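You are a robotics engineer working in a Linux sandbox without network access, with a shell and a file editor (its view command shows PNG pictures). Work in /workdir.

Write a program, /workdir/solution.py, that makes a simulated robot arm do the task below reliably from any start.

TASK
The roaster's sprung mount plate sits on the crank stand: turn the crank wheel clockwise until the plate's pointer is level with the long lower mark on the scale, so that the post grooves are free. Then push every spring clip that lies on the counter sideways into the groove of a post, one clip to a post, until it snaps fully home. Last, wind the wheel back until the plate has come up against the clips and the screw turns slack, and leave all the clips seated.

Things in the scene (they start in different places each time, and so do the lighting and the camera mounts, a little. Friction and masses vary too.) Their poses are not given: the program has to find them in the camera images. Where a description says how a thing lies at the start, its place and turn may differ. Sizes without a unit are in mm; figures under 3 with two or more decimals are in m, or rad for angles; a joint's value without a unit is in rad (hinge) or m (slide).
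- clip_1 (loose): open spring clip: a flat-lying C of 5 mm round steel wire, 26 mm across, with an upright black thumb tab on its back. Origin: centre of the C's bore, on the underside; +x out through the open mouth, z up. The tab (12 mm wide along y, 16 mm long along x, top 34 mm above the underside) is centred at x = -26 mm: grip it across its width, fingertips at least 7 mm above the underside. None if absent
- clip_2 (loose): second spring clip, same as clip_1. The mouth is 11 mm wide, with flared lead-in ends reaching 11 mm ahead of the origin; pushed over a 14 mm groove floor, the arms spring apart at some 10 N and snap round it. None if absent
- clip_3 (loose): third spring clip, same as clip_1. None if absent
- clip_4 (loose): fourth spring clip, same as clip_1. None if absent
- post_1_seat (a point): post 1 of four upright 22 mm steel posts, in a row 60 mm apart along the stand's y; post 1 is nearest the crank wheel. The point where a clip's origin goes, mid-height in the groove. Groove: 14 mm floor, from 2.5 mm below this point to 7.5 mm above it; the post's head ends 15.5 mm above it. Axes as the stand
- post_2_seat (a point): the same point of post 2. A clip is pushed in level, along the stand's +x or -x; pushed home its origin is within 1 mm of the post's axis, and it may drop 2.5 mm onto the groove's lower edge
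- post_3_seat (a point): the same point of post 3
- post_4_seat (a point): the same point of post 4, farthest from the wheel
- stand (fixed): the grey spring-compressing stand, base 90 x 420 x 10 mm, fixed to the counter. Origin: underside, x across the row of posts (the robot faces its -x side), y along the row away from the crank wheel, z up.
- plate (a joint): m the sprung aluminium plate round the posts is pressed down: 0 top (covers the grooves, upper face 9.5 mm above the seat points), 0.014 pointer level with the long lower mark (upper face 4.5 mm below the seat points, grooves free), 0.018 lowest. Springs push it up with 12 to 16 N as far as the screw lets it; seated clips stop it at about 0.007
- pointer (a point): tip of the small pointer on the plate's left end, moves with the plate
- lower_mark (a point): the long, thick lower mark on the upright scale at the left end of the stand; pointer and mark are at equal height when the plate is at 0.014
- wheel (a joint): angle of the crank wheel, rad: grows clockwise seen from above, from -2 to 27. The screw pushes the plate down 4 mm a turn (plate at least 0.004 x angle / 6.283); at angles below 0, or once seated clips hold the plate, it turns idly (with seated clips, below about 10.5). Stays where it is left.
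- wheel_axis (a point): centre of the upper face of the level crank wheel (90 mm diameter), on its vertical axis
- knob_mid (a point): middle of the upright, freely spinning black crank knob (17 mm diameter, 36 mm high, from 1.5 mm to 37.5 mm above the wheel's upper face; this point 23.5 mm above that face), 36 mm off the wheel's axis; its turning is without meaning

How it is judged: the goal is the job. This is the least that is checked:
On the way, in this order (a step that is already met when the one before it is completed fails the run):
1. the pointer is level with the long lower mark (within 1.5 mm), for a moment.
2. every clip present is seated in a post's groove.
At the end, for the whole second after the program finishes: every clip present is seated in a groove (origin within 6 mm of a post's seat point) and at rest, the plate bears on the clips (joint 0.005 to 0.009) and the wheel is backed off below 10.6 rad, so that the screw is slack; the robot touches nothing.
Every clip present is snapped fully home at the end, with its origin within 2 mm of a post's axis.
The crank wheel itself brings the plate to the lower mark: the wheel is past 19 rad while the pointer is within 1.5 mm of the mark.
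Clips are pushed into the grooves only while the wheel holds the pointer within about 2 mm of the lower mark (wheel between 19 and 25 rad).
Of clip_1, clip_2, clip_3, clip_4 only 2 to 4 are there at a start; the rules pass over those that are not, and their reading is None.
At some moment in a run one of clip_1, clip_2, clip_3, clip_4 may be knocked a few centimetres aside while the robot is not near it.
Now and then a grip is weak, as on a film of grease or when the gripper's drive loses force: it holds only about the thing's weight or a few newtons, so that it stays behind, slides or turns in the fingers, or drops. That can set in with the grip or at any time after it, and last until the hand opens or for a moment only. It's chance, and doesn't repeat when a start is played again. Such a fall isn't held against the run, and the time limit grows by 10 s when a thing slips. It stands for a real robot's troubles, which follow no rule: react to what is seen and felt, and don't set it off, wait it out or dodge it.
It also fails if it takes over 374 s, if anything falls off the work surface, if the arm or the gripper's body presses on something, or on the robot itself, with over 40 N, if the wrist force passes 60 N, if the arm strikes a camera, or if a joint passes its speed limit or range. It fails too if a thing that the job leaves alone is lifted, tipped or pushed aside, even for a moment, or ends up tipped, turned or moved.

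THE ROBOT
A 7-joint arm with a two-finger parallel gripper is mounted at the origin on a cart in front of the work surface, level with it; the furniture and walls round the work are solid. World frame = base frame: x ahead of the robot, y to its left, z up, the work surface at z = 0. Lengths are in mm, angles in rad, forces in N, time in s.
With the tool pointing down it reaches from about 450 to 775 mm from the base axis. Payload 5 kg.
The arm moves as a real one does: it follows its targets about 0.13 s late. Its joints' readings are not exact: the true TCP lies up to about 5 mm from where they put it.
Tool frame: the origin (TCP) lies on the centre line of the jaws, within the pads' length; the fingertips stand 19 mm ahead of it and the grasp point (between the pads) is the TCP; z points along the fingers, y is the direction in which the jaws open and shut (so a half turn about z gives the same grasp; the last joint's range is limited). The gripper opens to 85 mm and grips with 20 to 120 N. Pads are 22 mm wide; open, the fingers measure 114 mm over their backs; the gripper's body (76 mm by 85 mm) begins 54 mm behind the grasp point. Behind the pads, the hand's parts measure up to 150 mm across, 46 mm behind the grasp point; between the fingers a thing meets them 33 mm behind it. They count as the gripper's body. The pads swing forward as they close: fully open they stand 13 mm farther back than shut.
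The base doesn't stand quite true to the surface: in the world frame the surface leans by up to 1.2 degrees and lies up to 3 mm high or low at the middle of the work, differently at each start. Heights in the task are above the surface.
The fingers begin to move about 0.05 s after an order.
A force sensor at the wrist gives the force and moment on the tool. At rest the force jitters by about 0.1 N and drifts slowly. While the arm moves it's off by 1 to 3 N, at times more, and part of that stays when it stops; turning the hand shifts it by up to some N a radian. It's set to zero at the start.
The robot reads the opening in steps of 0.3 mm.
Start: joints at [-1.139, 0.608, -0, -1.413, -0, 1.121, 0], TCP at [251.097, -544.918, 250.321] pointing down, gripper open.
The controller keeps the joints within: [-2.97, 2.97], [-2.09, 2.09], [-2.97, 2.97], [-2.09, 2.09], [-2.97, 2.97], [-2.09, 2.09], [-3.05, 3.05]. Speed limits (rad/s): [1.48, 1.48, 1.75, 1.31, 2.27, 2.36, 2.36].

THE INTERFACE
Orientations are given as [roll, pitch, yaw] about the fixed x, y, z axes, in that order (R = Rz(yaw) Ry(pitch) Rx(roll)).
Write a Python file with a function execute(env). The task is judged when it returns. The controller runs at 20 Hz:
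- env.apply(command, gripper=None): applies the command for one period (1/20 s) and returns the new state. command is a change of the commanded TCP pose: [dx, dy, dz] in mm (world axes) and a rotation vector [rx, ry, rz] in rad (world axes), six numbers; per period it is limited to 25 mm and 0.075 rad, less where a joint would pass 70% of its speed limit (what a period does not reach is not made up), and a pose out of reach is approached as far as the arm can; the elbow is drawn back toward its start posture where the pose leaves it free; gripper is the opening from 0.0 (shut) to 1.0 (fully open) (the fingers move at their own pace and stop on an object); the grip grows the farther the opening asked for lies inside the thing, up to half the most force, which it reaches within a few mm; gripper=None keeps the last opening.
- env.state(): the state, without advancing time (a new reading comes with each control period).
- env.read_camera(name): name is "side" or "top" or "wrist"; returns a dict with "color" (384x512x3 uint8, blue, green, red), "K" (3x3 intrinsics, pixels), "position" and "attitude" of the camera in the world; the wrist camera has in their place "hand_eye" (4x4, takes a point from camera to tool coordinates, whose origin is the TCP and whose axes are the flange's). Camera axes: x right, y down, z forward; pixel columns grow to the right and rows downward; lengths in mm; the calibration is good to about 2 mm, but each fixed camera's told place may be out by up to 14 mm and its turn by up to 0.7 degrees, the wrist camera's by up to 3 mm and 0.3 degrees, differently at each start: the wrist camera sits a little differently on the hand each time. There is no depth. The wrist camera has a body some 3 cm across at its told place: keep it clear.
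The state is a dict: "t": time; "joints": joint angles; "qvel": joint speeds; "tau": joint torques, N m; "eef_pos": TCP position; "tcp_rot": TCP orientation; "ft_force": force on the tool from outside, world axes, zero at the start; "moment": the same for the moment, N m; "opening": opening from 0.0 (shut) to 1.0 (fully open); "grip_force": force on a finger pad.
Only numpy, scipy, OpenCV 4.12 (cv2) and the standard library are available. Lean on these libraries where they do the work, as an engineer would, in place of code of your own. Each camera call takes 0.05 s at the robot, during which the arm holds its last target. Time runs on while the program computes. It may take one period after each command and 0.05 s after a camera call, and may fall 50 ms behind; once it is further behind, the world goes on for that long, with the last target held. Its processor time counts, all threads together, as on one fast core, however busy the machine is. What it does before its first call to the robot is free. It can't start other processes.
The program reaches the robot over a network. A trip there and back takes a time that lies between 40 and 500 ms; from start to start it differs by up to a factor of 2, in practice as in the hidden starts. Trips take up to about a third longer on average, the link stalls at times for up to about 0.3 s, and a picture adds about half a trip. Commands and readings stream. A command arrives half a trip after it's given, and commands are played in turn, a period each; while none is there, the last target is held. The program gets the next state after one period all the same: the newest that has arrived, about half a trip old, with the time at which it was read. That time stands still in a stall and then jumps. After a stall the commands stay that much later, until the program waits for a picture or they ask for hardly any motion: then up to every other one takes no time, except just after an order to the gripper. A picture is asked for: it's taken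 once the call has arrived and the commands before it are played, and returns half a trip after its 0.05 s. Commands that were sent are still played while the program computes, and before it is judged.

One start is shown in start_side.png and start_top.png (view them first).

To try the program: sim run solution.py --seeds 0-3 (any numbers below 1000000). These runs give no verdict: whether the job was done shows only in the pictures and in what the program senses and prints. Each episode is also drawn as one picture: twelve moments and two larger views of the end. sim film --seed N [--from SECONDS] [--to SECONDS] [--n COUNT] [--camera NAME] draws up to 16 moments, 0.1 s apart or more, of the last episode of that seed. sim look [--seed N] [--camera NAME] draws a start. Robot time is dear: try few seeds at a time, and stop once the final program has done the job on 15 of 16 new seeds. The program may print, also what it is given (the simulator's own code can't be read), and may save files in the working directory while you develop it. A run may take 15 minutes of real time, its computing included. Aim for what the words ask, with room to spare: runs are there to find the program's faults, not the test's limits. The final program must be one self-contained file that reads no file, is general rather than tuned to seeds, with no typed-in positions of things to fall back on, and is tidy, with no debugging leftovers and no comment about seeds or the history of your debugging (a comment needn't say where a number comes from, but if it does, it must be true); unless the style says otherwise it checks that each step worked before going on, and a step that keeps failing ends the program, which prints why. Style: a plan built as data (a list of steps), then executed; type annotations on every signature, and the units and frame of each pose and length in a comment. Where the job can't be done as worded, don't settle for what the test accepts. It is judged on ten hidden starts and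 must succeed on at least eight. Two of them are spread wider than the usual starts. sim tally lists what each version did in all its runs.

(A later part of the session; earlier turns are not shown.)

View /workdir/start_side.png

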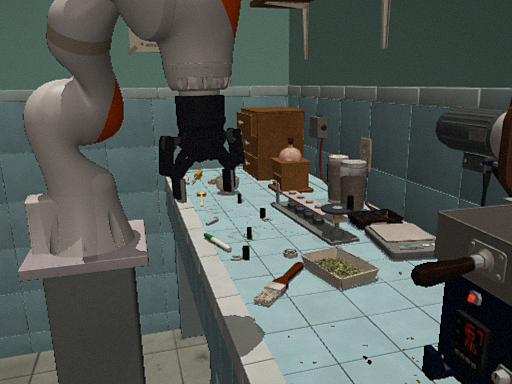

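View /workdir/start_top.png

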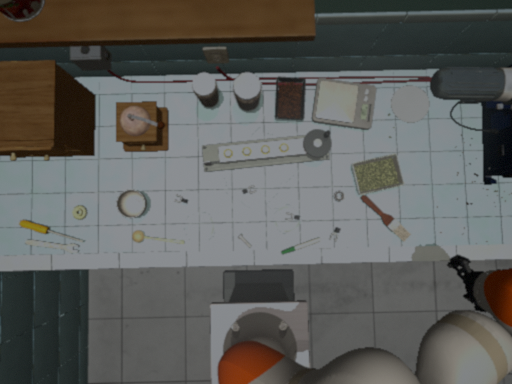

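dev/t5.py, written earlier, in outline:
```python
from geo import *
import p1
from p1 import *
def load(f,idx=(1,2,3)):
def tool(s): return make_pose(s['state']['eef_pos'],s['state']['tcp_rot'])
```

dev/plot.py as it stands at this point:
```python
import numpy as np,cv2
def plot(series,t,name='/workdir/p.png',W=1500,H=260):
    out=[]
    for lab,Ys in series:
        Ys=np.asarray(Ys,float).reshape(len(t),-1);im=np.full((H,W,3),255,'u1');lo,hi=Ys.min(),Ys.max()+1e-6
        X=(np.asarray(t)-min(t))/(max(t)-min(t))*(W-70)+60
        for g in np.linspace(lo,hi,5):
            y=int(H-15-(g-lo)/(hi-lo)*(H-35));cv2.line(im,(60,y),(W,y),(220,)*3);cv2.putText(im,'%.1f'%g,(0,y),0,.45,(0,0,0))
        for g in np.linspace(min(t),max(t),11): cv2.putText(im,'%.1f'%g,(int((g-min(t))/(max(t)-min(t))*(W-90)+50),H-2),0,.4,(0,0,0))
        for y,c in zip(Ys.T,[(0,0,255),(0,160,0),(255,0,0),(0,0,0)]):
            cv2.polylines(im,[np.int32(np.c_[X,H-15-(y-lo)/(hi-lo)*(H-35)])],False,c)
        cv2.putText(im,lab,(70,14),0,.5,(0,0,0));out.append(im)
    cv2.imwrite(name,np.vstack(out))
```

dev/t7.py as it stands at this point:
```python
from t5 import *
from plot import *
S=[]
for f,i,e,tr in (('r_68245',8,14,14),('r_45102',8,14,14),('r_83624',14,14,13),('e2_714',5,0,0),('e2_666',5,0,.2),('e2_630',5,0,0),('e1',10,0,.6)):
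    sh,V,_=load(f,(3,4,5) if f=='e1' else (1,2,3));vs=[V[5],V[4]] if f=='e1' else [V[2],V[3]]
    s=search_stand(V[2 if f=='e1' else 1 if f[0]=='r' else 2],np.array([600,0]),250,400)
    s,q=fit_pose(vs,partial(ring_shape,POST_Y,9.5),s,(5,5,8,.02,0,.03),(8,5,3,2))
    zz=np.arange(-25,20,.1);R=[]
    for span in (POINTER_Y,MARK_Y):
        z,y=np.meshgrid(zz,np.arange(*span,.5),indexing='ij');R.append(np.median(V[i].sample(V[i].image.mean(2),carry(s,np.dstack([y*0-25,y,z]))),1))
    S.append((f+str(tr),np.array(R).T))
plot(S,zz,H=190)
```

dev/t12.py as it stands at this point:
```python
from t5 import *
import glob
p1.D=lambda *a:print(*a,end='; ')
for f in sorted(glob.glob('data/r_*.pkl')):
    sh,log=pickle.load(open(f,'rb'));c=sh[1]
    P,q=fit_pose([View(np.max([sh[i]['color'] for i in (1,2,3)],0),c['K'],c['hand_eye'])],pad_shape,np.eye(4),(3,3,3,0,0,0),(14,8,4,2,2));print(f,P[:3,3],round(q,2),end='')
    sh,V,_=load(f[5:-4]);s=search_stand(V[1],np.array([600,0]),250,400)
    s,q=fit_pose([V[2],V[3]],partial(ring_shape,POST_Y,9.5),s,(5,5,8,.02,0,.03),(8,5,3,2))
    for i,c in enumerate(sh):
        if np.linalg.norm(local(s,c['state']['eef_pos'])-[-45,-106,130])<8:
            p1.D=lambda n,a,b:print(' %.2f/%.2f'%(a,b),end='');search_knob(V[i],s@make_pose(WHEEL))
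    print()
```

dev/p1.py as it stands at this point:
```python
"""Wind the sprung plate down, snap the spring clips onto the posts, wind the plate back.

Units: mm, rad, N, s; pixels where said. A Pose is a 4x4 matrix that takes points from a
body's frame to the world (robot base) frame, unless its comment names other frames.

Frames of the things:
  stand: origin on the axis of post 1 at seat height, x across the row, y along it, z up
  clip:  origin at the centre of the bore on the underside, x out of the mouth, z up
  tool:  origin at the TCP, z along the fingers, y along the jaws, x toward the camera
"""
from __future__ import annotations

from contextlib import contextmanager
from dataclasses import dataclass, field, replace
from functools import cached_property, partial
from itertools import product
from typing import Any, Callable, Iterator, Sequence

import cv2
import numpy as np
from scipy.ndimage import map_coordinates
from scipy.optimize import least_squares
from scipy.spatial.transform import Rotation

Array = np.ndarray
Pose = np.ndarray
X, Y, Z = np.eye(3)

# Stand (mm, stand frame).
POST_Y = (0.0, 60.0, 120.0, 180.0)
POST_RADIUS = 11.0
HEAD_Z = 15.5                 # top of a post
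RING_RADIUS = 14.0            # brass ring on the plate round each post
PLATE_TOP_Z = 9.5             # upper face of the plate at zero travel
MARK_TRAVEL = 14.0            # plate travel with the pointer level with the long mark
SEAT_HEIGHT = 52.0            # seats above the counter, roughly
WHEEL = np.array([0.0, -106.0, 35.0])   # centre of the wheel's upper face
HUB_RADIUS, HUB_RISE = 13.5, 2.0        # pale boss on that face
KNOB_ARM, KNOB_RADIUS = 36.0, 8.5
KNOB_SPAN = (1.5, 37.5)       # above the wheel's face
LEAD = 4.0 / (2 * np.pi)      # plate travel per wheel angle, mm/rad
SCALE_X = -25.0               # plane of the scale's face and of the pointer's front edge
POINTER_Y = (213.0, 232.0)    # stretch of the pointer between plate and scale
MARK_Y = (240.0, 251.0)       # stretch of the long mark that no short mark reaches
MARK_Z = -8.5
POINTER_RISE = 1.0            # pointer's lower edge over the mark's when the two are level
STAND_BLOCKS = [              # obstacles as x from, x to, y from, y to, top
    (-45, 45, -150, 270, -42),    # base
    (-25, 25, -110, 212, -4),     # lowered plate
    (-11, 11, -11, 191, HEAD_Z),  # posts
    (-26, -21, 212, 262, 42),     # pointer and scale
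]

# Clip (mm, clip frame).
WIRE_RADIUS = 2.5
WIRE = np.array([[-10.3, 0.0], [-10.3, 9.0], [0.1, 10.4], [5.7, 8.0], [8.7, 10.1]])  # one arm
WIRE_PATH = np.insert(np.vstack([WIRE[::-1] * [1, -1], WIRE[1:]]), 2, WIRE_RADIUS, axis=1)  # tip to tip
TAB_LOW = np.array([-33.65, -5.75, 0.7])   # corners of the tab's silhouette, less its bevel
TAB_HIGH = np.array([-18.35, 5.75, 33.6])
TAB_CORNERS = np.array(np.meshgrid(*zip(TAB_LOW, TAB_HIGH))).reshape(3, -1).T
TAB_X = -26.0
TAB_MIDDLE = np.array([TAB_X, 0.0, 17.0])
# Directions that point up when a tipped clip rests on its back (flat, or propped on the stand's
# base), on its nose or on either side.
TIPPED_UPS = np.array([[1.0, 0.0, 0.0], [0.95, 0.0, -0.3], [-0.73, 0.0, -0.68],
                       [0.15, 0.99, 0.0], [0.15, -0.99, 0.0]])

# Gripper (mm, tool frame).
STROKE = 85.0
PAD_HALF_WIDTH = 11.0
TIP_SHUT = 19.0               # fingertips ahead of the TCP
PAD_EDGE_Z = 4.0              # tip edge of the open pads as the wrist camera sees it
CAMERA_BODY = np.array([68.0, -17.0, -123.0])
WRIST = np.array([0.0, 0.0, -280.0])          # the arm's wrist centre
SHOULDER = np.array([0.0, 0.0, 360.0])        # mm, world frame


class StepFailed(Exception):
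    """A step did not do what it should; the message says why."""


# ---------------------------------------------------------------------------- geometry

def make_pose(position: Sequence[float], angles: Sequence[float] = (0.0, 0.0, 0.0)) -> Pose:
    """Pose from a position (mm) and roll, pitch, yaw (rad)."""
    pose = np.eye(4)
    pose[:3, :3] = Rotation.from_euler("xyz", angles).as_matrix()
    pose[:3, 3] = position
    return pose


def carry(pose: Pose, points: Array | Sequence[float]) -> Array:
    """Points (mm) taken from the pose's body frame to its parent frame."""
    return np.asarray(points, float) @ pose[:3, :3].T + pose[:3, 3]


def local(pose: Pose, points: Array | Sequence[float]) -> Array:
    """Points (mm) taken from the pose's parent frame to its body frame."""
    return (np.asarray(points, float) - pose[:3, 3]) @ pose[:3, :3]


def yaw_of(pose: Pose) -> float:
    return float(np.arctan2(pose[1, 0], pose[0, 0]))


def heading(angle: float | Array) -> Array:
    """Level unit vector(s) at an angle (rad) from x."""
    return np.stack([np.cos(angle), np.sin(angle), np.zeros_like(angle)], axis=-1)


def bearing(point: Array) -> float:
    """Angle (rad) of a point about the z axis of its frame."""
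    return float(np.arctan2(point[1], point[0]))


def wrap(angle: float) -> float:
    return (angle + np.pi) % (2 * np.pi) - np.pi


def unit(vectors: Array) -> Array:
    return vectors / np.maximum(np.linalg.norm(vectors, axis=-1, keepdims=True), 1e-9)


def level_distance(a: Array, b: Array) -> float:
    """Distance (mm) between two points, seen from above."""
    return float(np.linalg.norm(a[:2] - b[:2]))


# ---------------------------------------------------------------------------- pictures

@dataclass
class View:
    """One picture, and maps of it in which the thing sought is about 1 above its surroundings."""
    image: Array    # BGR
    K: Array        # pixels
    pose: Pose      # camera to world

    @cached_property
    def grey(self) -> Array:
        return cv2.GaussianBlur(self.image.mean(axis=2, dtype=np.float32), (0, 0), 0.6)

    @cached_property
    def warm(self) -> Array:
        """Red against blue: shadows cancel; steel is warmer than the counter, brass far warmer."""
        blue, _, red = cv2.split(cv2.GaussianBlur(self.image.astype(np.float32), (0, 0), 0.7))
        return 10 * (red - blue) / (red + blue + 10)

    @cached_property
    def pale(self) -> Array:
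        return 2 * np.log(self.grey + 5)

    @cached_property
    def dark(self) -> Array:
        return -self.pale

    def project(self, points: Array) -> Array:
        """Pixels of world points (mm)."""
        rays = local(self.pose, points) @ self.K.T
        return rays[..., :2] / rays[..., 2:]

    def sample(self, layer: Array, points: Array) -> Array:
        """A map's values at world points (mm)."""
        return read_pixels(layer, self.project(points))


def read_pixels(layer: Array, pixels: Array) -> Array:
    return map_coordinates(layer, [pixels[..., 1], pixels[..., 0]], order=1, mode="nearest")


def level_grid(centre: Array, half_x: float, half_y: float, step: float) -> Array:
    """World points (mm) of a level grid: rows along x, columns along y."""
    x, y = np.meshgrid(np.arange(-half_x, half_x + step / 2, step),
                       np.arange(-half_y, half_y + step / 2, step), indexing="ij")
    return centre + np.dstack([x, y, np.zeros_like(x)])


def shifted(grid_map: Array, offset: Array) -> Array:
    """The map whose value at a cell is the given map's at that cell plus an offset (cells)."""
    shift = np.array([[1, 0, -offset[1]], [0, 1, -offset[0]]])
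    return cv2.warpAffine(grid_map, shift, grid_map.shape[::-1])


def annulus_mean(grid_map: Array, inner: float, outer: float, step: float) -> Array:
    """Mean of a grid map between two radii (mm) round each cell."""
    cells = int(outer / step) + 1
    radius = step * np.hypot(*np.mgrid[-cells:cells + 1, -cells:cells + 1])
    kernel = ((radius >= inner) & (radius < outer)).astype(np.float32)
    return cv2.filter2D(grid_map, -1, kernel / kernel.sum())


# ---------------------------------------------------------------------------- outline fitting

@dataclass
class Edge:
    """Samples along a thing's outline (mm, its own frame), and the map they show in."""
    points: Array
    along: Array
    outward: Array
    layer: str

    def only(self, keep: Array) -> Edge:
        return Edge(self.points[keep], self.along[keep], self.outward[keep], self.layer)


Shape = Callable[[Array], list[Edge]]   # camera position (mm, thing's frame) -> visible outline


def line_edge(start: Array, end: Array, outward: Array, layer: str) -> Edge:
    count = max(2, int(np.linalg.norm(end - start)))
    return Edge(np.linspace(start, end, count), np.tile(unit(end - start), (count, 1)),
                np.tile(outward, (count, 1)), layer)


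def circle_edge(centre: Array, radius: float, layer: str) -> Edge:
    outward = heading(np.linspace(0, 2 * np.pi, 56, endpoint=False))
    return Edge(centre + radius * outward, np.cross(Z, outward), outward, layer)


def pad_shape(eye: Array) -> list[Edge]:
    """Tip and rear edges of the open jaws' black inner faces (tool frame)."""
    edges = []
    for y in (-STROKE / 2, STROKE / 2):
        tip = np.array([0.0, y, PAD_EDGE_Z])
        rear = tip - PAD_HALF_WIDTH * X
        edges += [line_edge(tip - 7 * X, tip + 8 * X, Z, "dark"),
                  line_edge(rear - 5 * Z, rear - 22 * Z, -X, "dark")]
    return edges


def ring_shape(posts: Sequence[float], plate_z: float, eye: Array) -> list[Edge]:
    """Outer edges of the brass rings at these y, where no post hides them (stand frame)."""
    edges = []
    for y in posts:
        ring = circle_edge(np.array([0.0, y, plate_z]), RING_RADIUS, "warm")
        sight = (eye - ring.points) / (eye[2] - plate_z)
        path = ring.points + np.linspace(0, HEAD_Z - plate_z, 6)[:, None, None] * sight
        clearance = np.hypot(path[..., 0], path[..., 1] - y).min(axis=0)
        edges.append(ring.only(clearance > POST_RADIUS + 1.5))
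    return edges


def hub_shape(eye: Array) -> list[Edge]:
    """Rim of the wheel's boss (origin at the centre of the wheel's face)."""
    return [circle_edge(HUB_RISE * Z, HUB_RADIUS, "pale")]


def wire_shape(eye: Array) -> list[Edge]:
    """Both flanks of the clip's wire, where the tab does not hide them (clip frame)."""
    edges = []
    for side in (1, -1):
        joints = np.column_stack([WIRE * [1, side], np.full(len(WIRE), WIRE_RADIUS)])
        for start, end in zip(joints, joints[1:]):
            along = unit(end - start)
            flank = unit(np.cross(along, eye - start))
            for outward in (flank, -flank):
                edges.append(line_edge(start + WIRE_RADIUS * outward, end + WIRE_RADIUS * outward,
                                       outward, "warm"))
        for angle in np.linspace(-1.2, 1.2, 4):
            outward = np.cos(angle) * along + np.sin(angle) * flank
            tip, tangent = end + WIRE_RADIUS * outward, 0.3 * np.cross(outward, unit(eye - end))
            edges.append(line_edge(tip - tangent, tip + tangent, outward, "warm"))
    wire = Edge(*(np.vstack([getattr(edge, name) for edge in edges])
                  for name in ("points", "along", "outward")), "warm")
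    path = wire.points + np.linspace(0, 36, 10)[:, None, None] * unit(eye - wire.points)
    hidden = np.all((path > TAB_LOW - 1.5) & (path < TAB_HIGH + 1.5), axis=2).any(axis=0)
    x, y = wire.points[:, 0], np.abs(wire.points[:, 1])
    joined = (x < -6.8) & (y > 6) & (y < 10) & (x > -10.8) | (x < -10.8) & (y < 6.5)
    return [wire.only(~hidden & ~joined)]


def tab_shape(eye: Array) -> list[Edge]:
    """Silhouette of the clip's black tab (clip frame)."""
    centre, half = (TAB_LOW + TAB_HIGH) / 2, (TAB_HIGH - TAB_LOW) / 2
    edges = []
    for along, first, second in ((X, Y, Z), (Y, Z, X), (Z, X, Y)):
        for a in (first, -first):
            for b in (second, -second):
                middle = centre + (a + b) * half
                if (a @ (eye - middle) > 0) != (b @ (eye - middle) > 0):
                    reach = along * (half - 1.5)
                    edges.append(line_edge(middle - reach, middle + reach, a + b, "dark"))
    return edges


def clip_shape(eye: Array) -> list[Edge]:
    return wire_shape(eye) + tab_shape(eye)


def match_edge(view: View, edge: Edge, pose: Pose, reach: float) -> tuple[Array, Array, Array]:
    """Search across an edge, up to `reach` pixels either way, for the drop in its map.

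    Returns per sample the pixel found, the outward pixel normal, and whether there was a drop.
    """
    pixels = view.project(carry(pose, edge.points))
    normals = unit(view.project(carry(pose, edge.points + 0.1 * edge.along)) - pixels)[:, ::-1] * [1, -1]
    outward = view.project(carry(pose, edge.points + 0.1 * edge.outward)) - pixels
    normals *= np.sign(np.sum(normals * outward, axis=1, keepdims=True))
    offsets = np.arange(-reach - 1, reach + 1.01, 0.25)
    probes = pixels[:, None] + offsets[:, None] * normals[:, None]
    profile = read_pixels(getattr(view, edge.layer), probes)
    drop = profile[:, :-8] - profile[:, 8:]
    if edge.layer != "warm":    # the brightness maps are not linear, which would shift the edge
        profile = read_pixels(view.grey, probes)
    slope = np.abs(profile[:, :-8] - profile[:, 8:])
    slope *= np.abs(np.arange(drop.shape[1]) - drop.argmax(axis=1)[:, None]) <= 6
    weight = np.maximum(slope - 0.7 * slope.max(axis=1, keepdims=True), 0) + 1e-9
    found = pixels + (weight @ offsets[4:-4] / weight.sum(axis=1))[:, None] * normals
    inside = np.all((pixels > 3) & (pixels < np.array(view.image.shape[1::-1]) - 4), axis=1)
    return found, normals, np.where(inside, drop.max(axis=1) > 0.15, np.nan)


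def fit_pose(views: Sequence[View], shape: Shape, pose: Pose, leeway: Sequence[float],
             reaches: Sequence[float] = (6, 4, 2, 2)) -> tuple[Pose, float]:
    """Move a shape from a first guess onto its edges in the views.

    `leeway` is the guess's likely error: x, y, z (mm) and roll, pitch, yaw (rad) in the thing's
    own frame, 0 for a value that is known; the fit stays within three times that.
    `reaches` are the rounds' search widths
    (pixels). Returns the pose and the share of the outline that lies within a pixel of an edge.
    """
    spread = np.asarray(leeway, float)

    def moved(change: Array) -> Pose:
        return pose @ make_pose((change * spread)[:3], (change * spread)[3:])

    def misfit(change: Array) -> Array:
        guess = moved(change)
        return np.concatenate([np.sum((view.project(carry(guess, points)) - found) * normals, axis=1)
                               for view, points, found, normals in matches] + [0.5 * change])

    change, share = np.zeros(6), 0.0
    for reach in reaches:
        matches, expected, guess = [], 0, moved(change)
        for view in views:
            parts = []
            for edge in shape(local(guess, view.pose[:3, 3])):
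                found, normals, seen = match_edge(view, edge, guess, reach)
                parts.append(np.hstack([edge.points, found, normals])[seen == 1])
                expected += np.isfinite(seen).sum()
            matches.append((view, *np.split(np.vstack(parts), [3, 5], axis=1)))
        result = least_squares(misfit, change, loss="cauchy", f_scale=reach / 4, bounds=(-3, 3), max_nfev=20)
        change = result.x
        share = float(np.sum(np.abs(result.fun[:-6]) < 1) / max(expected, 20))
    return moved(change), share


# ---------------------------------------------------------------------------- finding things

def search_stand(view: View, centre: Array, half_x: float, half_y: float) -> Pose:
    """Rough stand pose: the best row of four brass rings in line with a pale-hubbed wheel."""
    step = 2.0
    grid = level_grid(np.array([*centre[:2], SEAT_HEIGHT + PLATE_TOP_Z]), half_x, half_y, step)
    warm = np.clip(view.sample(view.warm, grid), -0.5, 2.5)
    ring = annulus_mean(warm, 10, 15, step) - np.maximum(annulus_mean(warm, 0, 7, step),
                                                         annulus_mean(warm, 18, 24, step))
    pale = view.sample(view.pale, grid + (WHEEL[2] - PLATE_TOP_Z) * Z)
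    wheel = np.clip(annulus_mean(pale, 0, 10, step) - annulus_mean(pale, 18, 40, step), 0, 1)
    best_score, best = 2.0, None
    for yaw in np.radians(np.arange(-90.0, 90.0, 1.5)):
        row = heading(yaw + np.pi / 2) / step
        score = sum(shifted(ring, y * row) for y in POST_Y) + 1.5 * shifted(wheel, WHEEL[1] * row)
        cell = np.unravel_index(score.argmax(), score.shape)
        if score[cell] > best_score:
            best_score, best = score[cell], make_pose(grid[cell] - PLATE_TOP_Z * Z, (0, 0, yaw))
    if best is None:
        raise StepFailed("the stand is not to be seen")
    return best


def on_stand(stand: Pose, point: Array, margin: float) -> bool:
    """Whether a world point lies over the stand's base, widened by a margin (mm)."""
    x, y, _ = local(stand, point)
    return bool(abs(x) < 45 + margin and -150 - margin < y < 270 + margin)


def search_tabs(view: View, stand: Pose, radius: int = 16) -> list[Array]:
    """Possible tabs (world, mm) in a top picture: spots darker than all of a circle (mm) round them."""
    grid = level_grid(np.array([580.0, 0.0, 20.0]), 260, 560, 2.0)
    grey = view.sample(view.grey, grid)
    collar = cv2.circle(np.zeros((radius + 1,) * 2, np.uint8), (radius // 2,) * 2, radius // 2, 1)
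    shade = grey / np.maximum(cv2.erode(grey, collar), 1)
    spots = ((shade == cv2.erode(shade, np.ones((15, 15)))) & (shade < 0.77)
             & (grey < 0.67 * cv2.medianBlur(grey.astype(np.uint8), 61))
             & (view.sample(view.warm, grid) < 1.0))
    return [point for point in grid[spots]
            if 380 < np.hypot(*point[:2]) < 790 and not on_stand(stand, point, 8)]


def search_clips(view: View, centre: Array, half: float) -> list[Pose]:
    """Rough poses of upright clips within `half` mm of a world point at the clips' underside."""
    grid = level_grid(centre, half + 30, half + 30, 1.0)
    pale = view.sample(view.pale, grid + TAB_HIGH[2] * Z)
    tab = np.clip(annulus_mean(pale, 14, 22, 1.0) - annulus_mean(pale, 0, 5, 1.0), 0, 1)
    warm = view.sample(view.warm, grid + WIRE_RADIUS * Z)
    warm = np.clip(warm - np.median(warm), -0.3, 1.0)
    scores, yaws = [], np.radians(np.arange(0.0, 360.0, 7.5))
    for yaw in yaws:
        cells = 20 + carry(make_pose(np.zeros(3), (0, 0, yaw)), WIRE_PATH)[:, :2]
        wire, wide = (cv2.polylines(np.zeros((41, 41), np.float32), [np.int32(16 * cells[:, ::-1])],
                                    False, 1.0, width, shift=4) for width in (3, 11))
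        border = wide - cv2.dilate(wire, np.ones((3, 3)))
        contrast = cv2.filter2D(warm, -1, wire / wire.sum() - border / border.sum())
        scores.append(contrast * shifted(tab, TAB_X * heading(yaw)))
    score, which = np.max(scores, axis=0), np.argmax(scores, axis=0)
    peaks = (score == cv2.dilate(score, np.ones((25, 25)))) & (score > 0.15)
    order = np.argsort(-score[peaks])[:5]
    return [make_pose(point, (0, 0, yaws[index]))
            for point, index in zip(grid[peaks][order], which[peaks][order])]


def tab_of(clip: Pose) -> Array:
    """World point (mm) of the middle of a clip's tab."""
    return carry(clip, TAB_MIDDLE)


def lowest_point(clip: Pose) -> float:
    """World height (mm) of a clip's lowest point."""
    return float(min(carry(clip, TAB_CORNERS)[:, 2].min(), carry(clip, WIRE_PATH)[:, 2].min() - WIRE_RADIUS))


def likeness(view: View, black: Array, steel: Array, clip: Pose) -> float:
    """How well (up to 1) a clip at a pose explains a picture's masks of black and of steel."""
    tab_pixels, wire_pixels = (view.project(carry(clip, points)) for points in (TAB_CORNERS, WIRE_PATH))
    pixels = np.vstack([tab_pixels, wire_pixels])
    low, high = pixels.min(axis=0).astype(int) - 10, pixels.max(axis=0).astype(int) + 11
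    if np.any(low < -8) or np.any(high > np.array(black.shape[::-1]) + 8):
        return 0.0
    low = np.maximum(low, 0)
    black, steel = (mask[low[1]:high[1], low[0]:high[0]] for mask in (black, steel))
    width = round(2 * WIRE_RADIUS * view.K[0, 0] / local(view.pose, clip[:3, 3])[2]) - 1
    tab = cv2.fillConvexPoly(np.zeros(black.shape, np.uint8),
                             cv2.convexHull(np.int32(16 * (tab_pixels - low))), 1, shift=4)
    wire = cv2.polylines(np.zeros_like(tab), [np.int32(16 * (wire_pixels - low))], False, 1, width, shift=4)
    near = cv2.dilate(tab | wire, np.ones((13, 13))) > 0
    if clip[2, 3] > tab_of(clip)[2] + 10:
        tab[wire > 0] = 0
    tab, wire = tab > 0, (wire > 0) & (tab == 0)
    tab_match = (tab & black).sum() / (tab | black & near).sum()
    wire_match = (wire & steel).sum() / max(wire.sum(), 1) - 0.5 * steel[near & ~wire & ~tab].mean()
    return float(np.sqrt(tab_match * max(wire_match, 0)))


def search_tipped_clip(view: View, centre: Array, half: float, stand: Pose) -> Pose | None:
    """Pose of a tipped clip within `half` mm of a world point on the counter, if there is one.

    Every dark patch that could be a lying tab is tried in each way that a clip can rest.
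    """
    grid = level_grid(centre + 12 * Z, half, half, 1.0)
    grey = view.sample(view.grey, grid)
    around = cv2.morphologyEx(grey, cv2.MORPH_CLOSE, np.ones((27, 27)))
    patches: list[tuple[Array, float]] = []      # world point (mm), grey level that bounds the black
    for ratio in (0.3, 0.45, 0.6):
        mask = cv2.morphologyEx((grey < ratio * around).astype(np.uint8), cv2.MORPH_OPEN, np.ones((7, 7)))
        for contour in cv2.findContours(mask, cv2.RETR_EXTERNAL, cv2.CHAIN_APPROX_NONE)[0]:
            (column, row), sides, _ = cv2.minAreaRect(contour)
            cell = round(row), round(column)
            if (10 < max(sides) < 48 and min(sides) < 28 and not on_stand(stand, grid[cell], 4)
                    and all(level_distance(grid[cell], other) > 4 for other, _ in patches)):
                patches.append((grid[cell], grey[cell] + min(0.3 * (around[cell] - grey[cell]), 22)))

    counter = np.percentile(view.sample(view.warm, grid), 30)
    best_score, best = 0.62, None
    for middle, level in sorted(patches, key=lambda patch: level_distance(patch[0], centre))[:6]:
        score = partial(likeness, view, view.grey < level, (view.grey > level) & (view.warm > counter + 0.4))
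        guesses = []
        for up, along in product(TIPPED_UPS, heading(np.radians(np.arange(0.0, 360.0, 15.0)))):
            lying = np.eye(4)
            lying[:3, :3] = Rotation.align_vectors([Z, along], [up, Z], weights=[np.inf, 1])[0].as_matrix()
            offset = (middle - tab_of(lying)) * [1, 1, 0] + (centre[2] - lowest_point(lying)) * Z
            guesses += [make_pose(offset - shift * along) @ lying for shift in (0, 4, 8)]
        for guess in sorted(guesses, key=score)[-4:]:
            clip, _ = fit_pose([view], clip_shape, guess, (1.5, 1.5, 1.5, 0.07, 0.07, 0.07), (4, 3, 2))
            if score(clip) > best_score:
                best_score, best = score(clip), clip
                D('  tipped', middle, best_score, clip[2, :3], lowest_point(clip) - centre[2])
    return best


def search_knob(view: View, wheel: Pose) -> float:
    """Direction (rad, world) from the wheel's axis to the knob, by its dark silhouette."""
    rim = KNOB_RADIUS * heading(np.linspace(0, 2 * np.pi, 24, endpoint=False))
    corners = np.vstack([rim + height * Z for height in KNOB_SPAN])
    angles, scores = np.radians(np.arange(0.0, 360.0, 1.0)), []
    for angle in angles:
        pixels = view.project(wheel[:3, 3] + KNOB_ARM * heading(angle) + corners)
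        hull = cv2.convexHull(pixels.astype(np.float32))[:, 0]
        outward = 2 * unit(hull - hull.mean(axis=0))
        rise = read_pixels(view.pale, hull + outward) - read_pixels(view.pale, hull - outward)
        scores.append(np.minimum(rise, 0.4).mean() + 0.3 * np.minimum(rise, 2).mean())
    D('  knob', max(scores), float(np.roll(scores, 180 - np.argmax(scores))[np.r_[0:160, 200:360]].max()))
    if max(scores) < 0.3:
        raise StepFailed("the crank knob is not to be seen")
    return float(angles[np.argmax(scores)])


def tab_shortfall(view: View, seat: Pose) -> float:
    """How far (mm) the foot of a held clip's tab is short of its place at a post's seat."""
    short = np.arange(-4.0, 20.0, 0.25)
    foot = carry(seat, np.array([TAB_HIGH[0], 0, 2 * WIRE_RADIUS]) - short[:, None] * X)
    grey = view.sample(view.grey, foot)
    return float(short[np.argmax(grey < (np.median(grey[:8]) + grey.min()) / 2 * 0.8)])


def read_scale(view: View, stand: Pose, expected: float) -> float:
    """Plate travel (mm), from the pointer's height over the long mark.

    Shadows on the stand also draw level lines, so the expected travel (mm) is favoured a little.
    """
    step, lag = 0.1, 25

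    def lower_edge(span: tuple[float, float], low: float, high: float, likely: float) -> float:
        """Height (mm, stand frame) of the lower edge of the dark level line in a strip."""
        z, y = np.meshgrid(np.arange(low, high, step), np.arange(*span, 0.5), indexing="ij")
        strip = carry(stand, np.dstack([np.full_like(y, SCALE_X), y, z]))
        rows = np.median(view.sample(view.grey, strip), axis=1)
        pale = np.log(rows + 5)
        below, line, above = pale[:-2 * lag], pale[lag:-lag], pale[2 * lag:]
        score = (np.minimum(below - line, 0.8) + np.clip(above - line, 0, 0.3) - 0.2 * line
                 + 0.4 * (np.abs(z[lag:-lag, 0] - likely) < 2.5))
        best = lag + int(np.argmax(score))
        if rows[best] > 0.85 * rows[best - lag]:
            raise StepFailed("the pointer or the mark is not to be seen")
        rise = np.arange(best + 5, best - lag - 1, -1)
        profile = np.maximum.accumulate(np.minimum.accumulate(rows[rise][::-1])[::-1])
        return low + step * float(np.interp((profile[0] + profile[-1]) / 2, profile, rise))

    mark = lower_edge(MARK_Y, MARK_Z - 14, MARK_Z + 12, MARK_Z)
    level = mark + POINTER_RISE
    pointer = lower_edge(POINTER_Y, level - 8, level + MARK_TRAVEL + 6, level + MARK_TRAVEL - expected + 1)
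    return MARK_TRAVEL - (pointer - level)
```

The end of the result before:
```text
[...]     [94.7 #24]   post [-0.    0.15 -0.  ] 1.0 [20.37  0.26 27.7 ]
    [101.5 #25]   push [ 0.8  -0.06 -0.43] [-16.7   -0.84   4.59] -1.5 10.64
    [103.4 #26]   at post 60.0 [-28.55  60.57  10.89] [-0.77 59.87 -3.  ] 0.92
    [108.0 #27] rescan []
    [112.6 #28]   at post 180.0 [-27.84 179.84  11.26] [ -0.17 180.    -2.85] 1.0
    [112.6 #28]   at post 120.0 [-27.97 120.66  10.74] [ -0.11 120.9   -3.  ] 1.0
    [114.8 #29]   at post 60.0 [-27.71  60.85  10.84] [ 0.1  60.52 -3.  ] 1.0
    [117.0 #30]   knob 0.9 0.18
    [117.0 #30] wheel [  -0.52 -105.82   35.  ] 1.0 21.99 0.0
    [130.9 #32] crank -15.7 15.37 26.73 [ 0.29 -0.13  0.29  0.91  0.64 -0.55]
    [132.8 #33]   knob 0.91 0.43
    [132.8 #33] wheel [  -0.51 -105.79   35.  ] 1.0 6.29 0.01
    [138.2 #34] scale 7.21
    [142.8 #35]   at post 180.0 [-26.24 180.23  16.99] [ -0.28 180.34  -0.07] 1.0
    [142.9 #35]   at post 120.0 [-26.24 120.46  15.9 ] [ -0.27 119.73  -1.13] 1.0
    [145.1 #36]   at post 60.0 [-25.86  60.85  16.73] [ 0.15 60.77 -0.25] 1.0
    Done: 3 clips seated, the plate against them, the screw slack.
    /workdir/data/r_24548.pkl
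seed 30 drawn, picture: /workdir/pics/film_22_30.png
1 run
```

```bash
cd /workdir; cat > dev/t7.py <<'E'
from t5 import *
from plot import *
import glob
S=[];ims=[]
for f in sorted(glob.glob('data/r_*.pkl')):
    sh,V,_=load(f[5:-4]);s=search_stand(V[1],np.array([600,0]),250,400)
    s,q=fit_pose([V[2],V[3]],partial(ring_shape,POST_Y,9.5),s,(5,5,8,.02,0,.03),(8,5,3,2))
    idx=[i for i,c in enumerate(sh) if abs(abs(c['state']['tcp_rot'][1])-.2)<.02 and 'hand_eye' in c and c['state']['opening']>.9]
    for n,i in enumerate(idx[:2]):
        S.append((f,i,V[i],s,14 if n==0 or '4812' in f else 7))
pickle.dump(S,open('data/scales.pk','wb'))
P=[];zz=np.arange(-25,20,.1)
for f,i,v,s,e in S:
    z,y=np.meshgrid(np.arange(20,-30,-.2),np.arange(265,195,-.2),indexing='ij')
    ims.append(np.clip(cv2.remap(v.image,v.project(carry(s,np.dstack([y*0-25,y,z]))).astype('f4'),None,cv2.INTER_CUBIC)*1.7,0,255).astype('u1'));cv2.putText(ims[-1],f[7:-4],(0,15),0,.5,(0,0,255))
    if '4812' in f:
        R=[]
        for span in (POINTER_Y,MARK_Y):
            z,y=np.meshgrid(zz,np.arange(*span,.5),indexing='ij');R.append(np.median(v.sample(v.grey,carry(s,np.dstack([y*0-25,y,z]))),1))
        P.append((f,np.array(R).T))
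plot(P[:1],zz,H=250,W=1750);mont(ims,5,1);cv2.imwrite('m.png',np.vstack([cv2.imread('m.png'),cv2.imread('p.png')]))
E
python3 dev/t7.py
```

View /workdir/m.png

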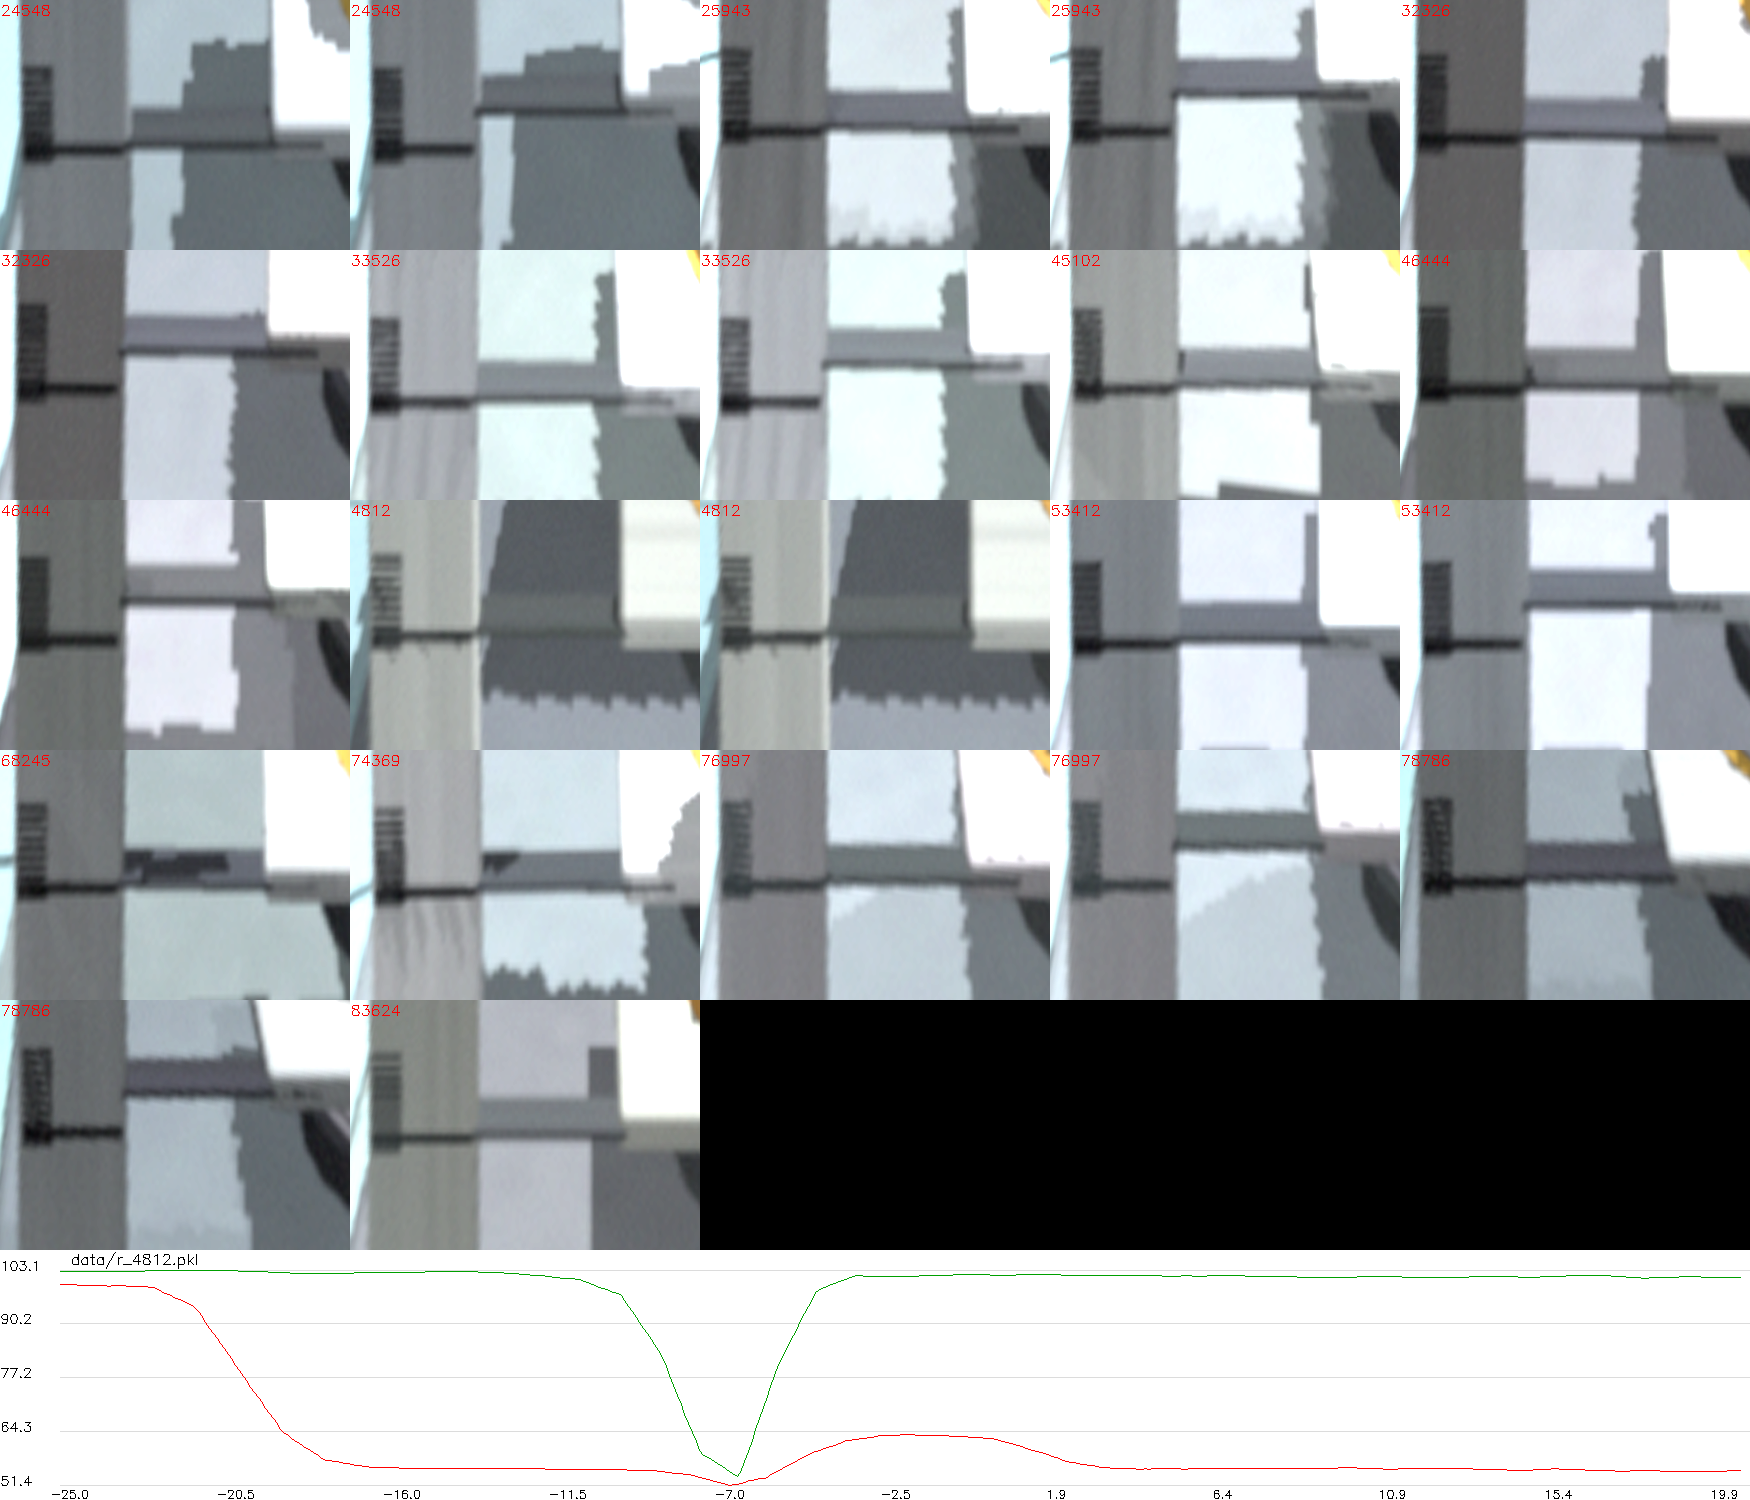

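```bash
cd /workdir; python3 - <<'E'
def rep(s,a,b):
    assert a in s,a
    return s.replace(a,b)
s=open('dev/p1.py').read()
s=rep(s,"POINTER_RISE = 1.0            # pointer's lower edge over the mark's when the two are level","PLATE_EDGE_Y = (192.0, 207.0)   # stretch of the plate's side next to the pointer\nPOINTER_RISE = 0.8            # pointer's lower edge over the mark's when the two are level\nPLATE_EDGE_DROP = 2.4         # plate's lower edge under the pointer's")
a=s.index('def read_scale')
s=s[:a]+'''def read_scale(view: View, stand: Pose, expected: float) -> float:
    """Plate travel (mm), from the pointer's height over the long mark.

    In frontal light the pointer is as dark as the shadow behind it, but then the plate's lower
    edge shows, so both count. Shadows also draw level edges: the `expected` travel (mm) is favoured.
    """
    def darker_above(span: tuple[float, float], heights: Array) -> Array:
        """Contrast of a level edge at these heights (mm, stand frame) along a stretch of y."""
        z, y = np.meshgrid(heights, np.arange(*span, 0.5), indexing="ij")
        strip = np.dstack([np.full_like(y, SCALE_X), y, z])
        below, above = (np.median(view.sample(view.grey, carry(stand, strip + rise * Z)), axis=1)
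                        for rise in (-1, 1))
        return (below - above) / (below + above + 10)

    def best(values: Array, contrast: Array, likely: float) -> float:
        peaks, _ = find_peaks(contrast, height=0.07)
        if not len(peaks):
            raise StepFailed("the pointer or the mark is not to be seen")
        return float(max(peaks, key=lambda i: contrast[i] * (2 if abs(values[i] - likely) < 2 else 1)))

    heights = MARK_Z + np.arange(-10, 10, 0.1)
    level = heights[int(best(heights, darker_above(MARK_Y, heights), MARK_Z))] + POINTER_RISE
    travels = np.arange(-2, 20, 0.1)
    heights = level + MARK_TRAVEL - travels
    contrast = (np.maximum(darker_above(POINTER_Y, heights), 0)
                + 0.6 * np.maximum(-darker_above(PLATE_EDGE_Y, heights - PLATE_EDGE_DROP), 0))
    return float(travels[int(best(travels, contrast, expected))])
'''
s=s.replace("        return float(max(peaks, key=lambda i: contrast[i] * (2 if abs(values[i] - likely) < 2 else 1)))","        favour = np.where(np.abs(values[peaks] - likely) < 2, 2, 1)\n        return float(values[peaks[np.argmax(favour * contrast[peaks])]])")
s=s.replace("heights[int(best(heights, darker_above(MARK_Y, heights), MARK_Z))]","best(heights, darker_above(MARK_Y, heights), MARK_Z)").replace("float(travels[int(best(travels, contrast, expected))])","best(travels, contrast, expected)")
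s=rep(s,"from scipy.spatial","from scipy.signal import find_peaks\nfrom scipy.spatial")
s=rep(s,"if max(scores) < 0.3:","if max(scores) < 0.4:")
open('dev/p1.py','w').write(s)
E
cat > dev/t13.py <<'E'
from t5 import *
for f,i,v,s,e in pickle.load(open('data/scales.pk','rb')):
    print(f,e,[round(read_scale(v,s,x),1) for x in (e,e-4,e+4,e-7,-50)])
E
python3 dev/t13.py
```

```text
data/r_24548.pkl 14 [13.8, 13.8, 13.8, 7.3, 13.8]
data/r_24548.pkl 7 [6.5, 6.5, 6.5, 6.5, 6.5]
data/r_25943.pkl 14 [14.3, 14.3, 14.3, 14.3, 14.3]
data/r_25943.pkl 7 [7.3, 7.3, 7.3, 7.3, 7.3]
data/r_32326.pkl 14 [14.3, 14.3, 14.3, 14.3, 14.3]
data/r_32326.pkl 7 [7.2, 1.4, 7.2, 0.6, 7.2]
data/r_33526.pkl 14 [13.6, 13.6, 13.6, 13.6, 13.6]
data/r_33526.pkl 7 [7.1, 7.1, 7.1, 7.1, 7.1]
data/r_45102.pkl 14 [13.7, 13.7, 13.7, 13.7, 13.7]
data/r_46444.pkl 14 [13.9, 13.9, 13.9, 13.9, 13.9]
data/r_46444.pkl 7 [6.6, 1.3, 6.6, 1.3, 6.6]
data/r_4812.pkl 14 [14.0, 14.0, 14.0, 14.0, 14.0]
data/r_4812.pkl 14 [14.0, 14.0, 14.0, 14.0, 14.0]
data/r_53412.pkl 14 [13.8, 13.8, 13.8, 7.5, 13.8]
data/r_53412.pkl 7 [6.7, 6.7, 6.7, 0.6, 6.7]
data/r_68245.pkl 14 [14.5, 10.4, 14.5, 14.5, 14.5]
data/r_74369.pkl 14 [13.7, 13.7, 13.7, 13.7, 13.7]
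data/r_76997.pkl 14 [13.8, 13.8, 13.8, 13.8, 13.8]
data/r_76997.pkl 7 [6.5, 6.5, 6.5, 6.5, 6.5]
data/r_78786.pkl 14 [13.7, 13.7, 13.7, 13.7, 13.7]
data/r_78786.pkl 7 [6.6, 6.6, 6.6, 6.6, 6.6]
data/r_83624.pkl 14 [14.5, 14.5, 14.5, 14.5, 14.5]
```

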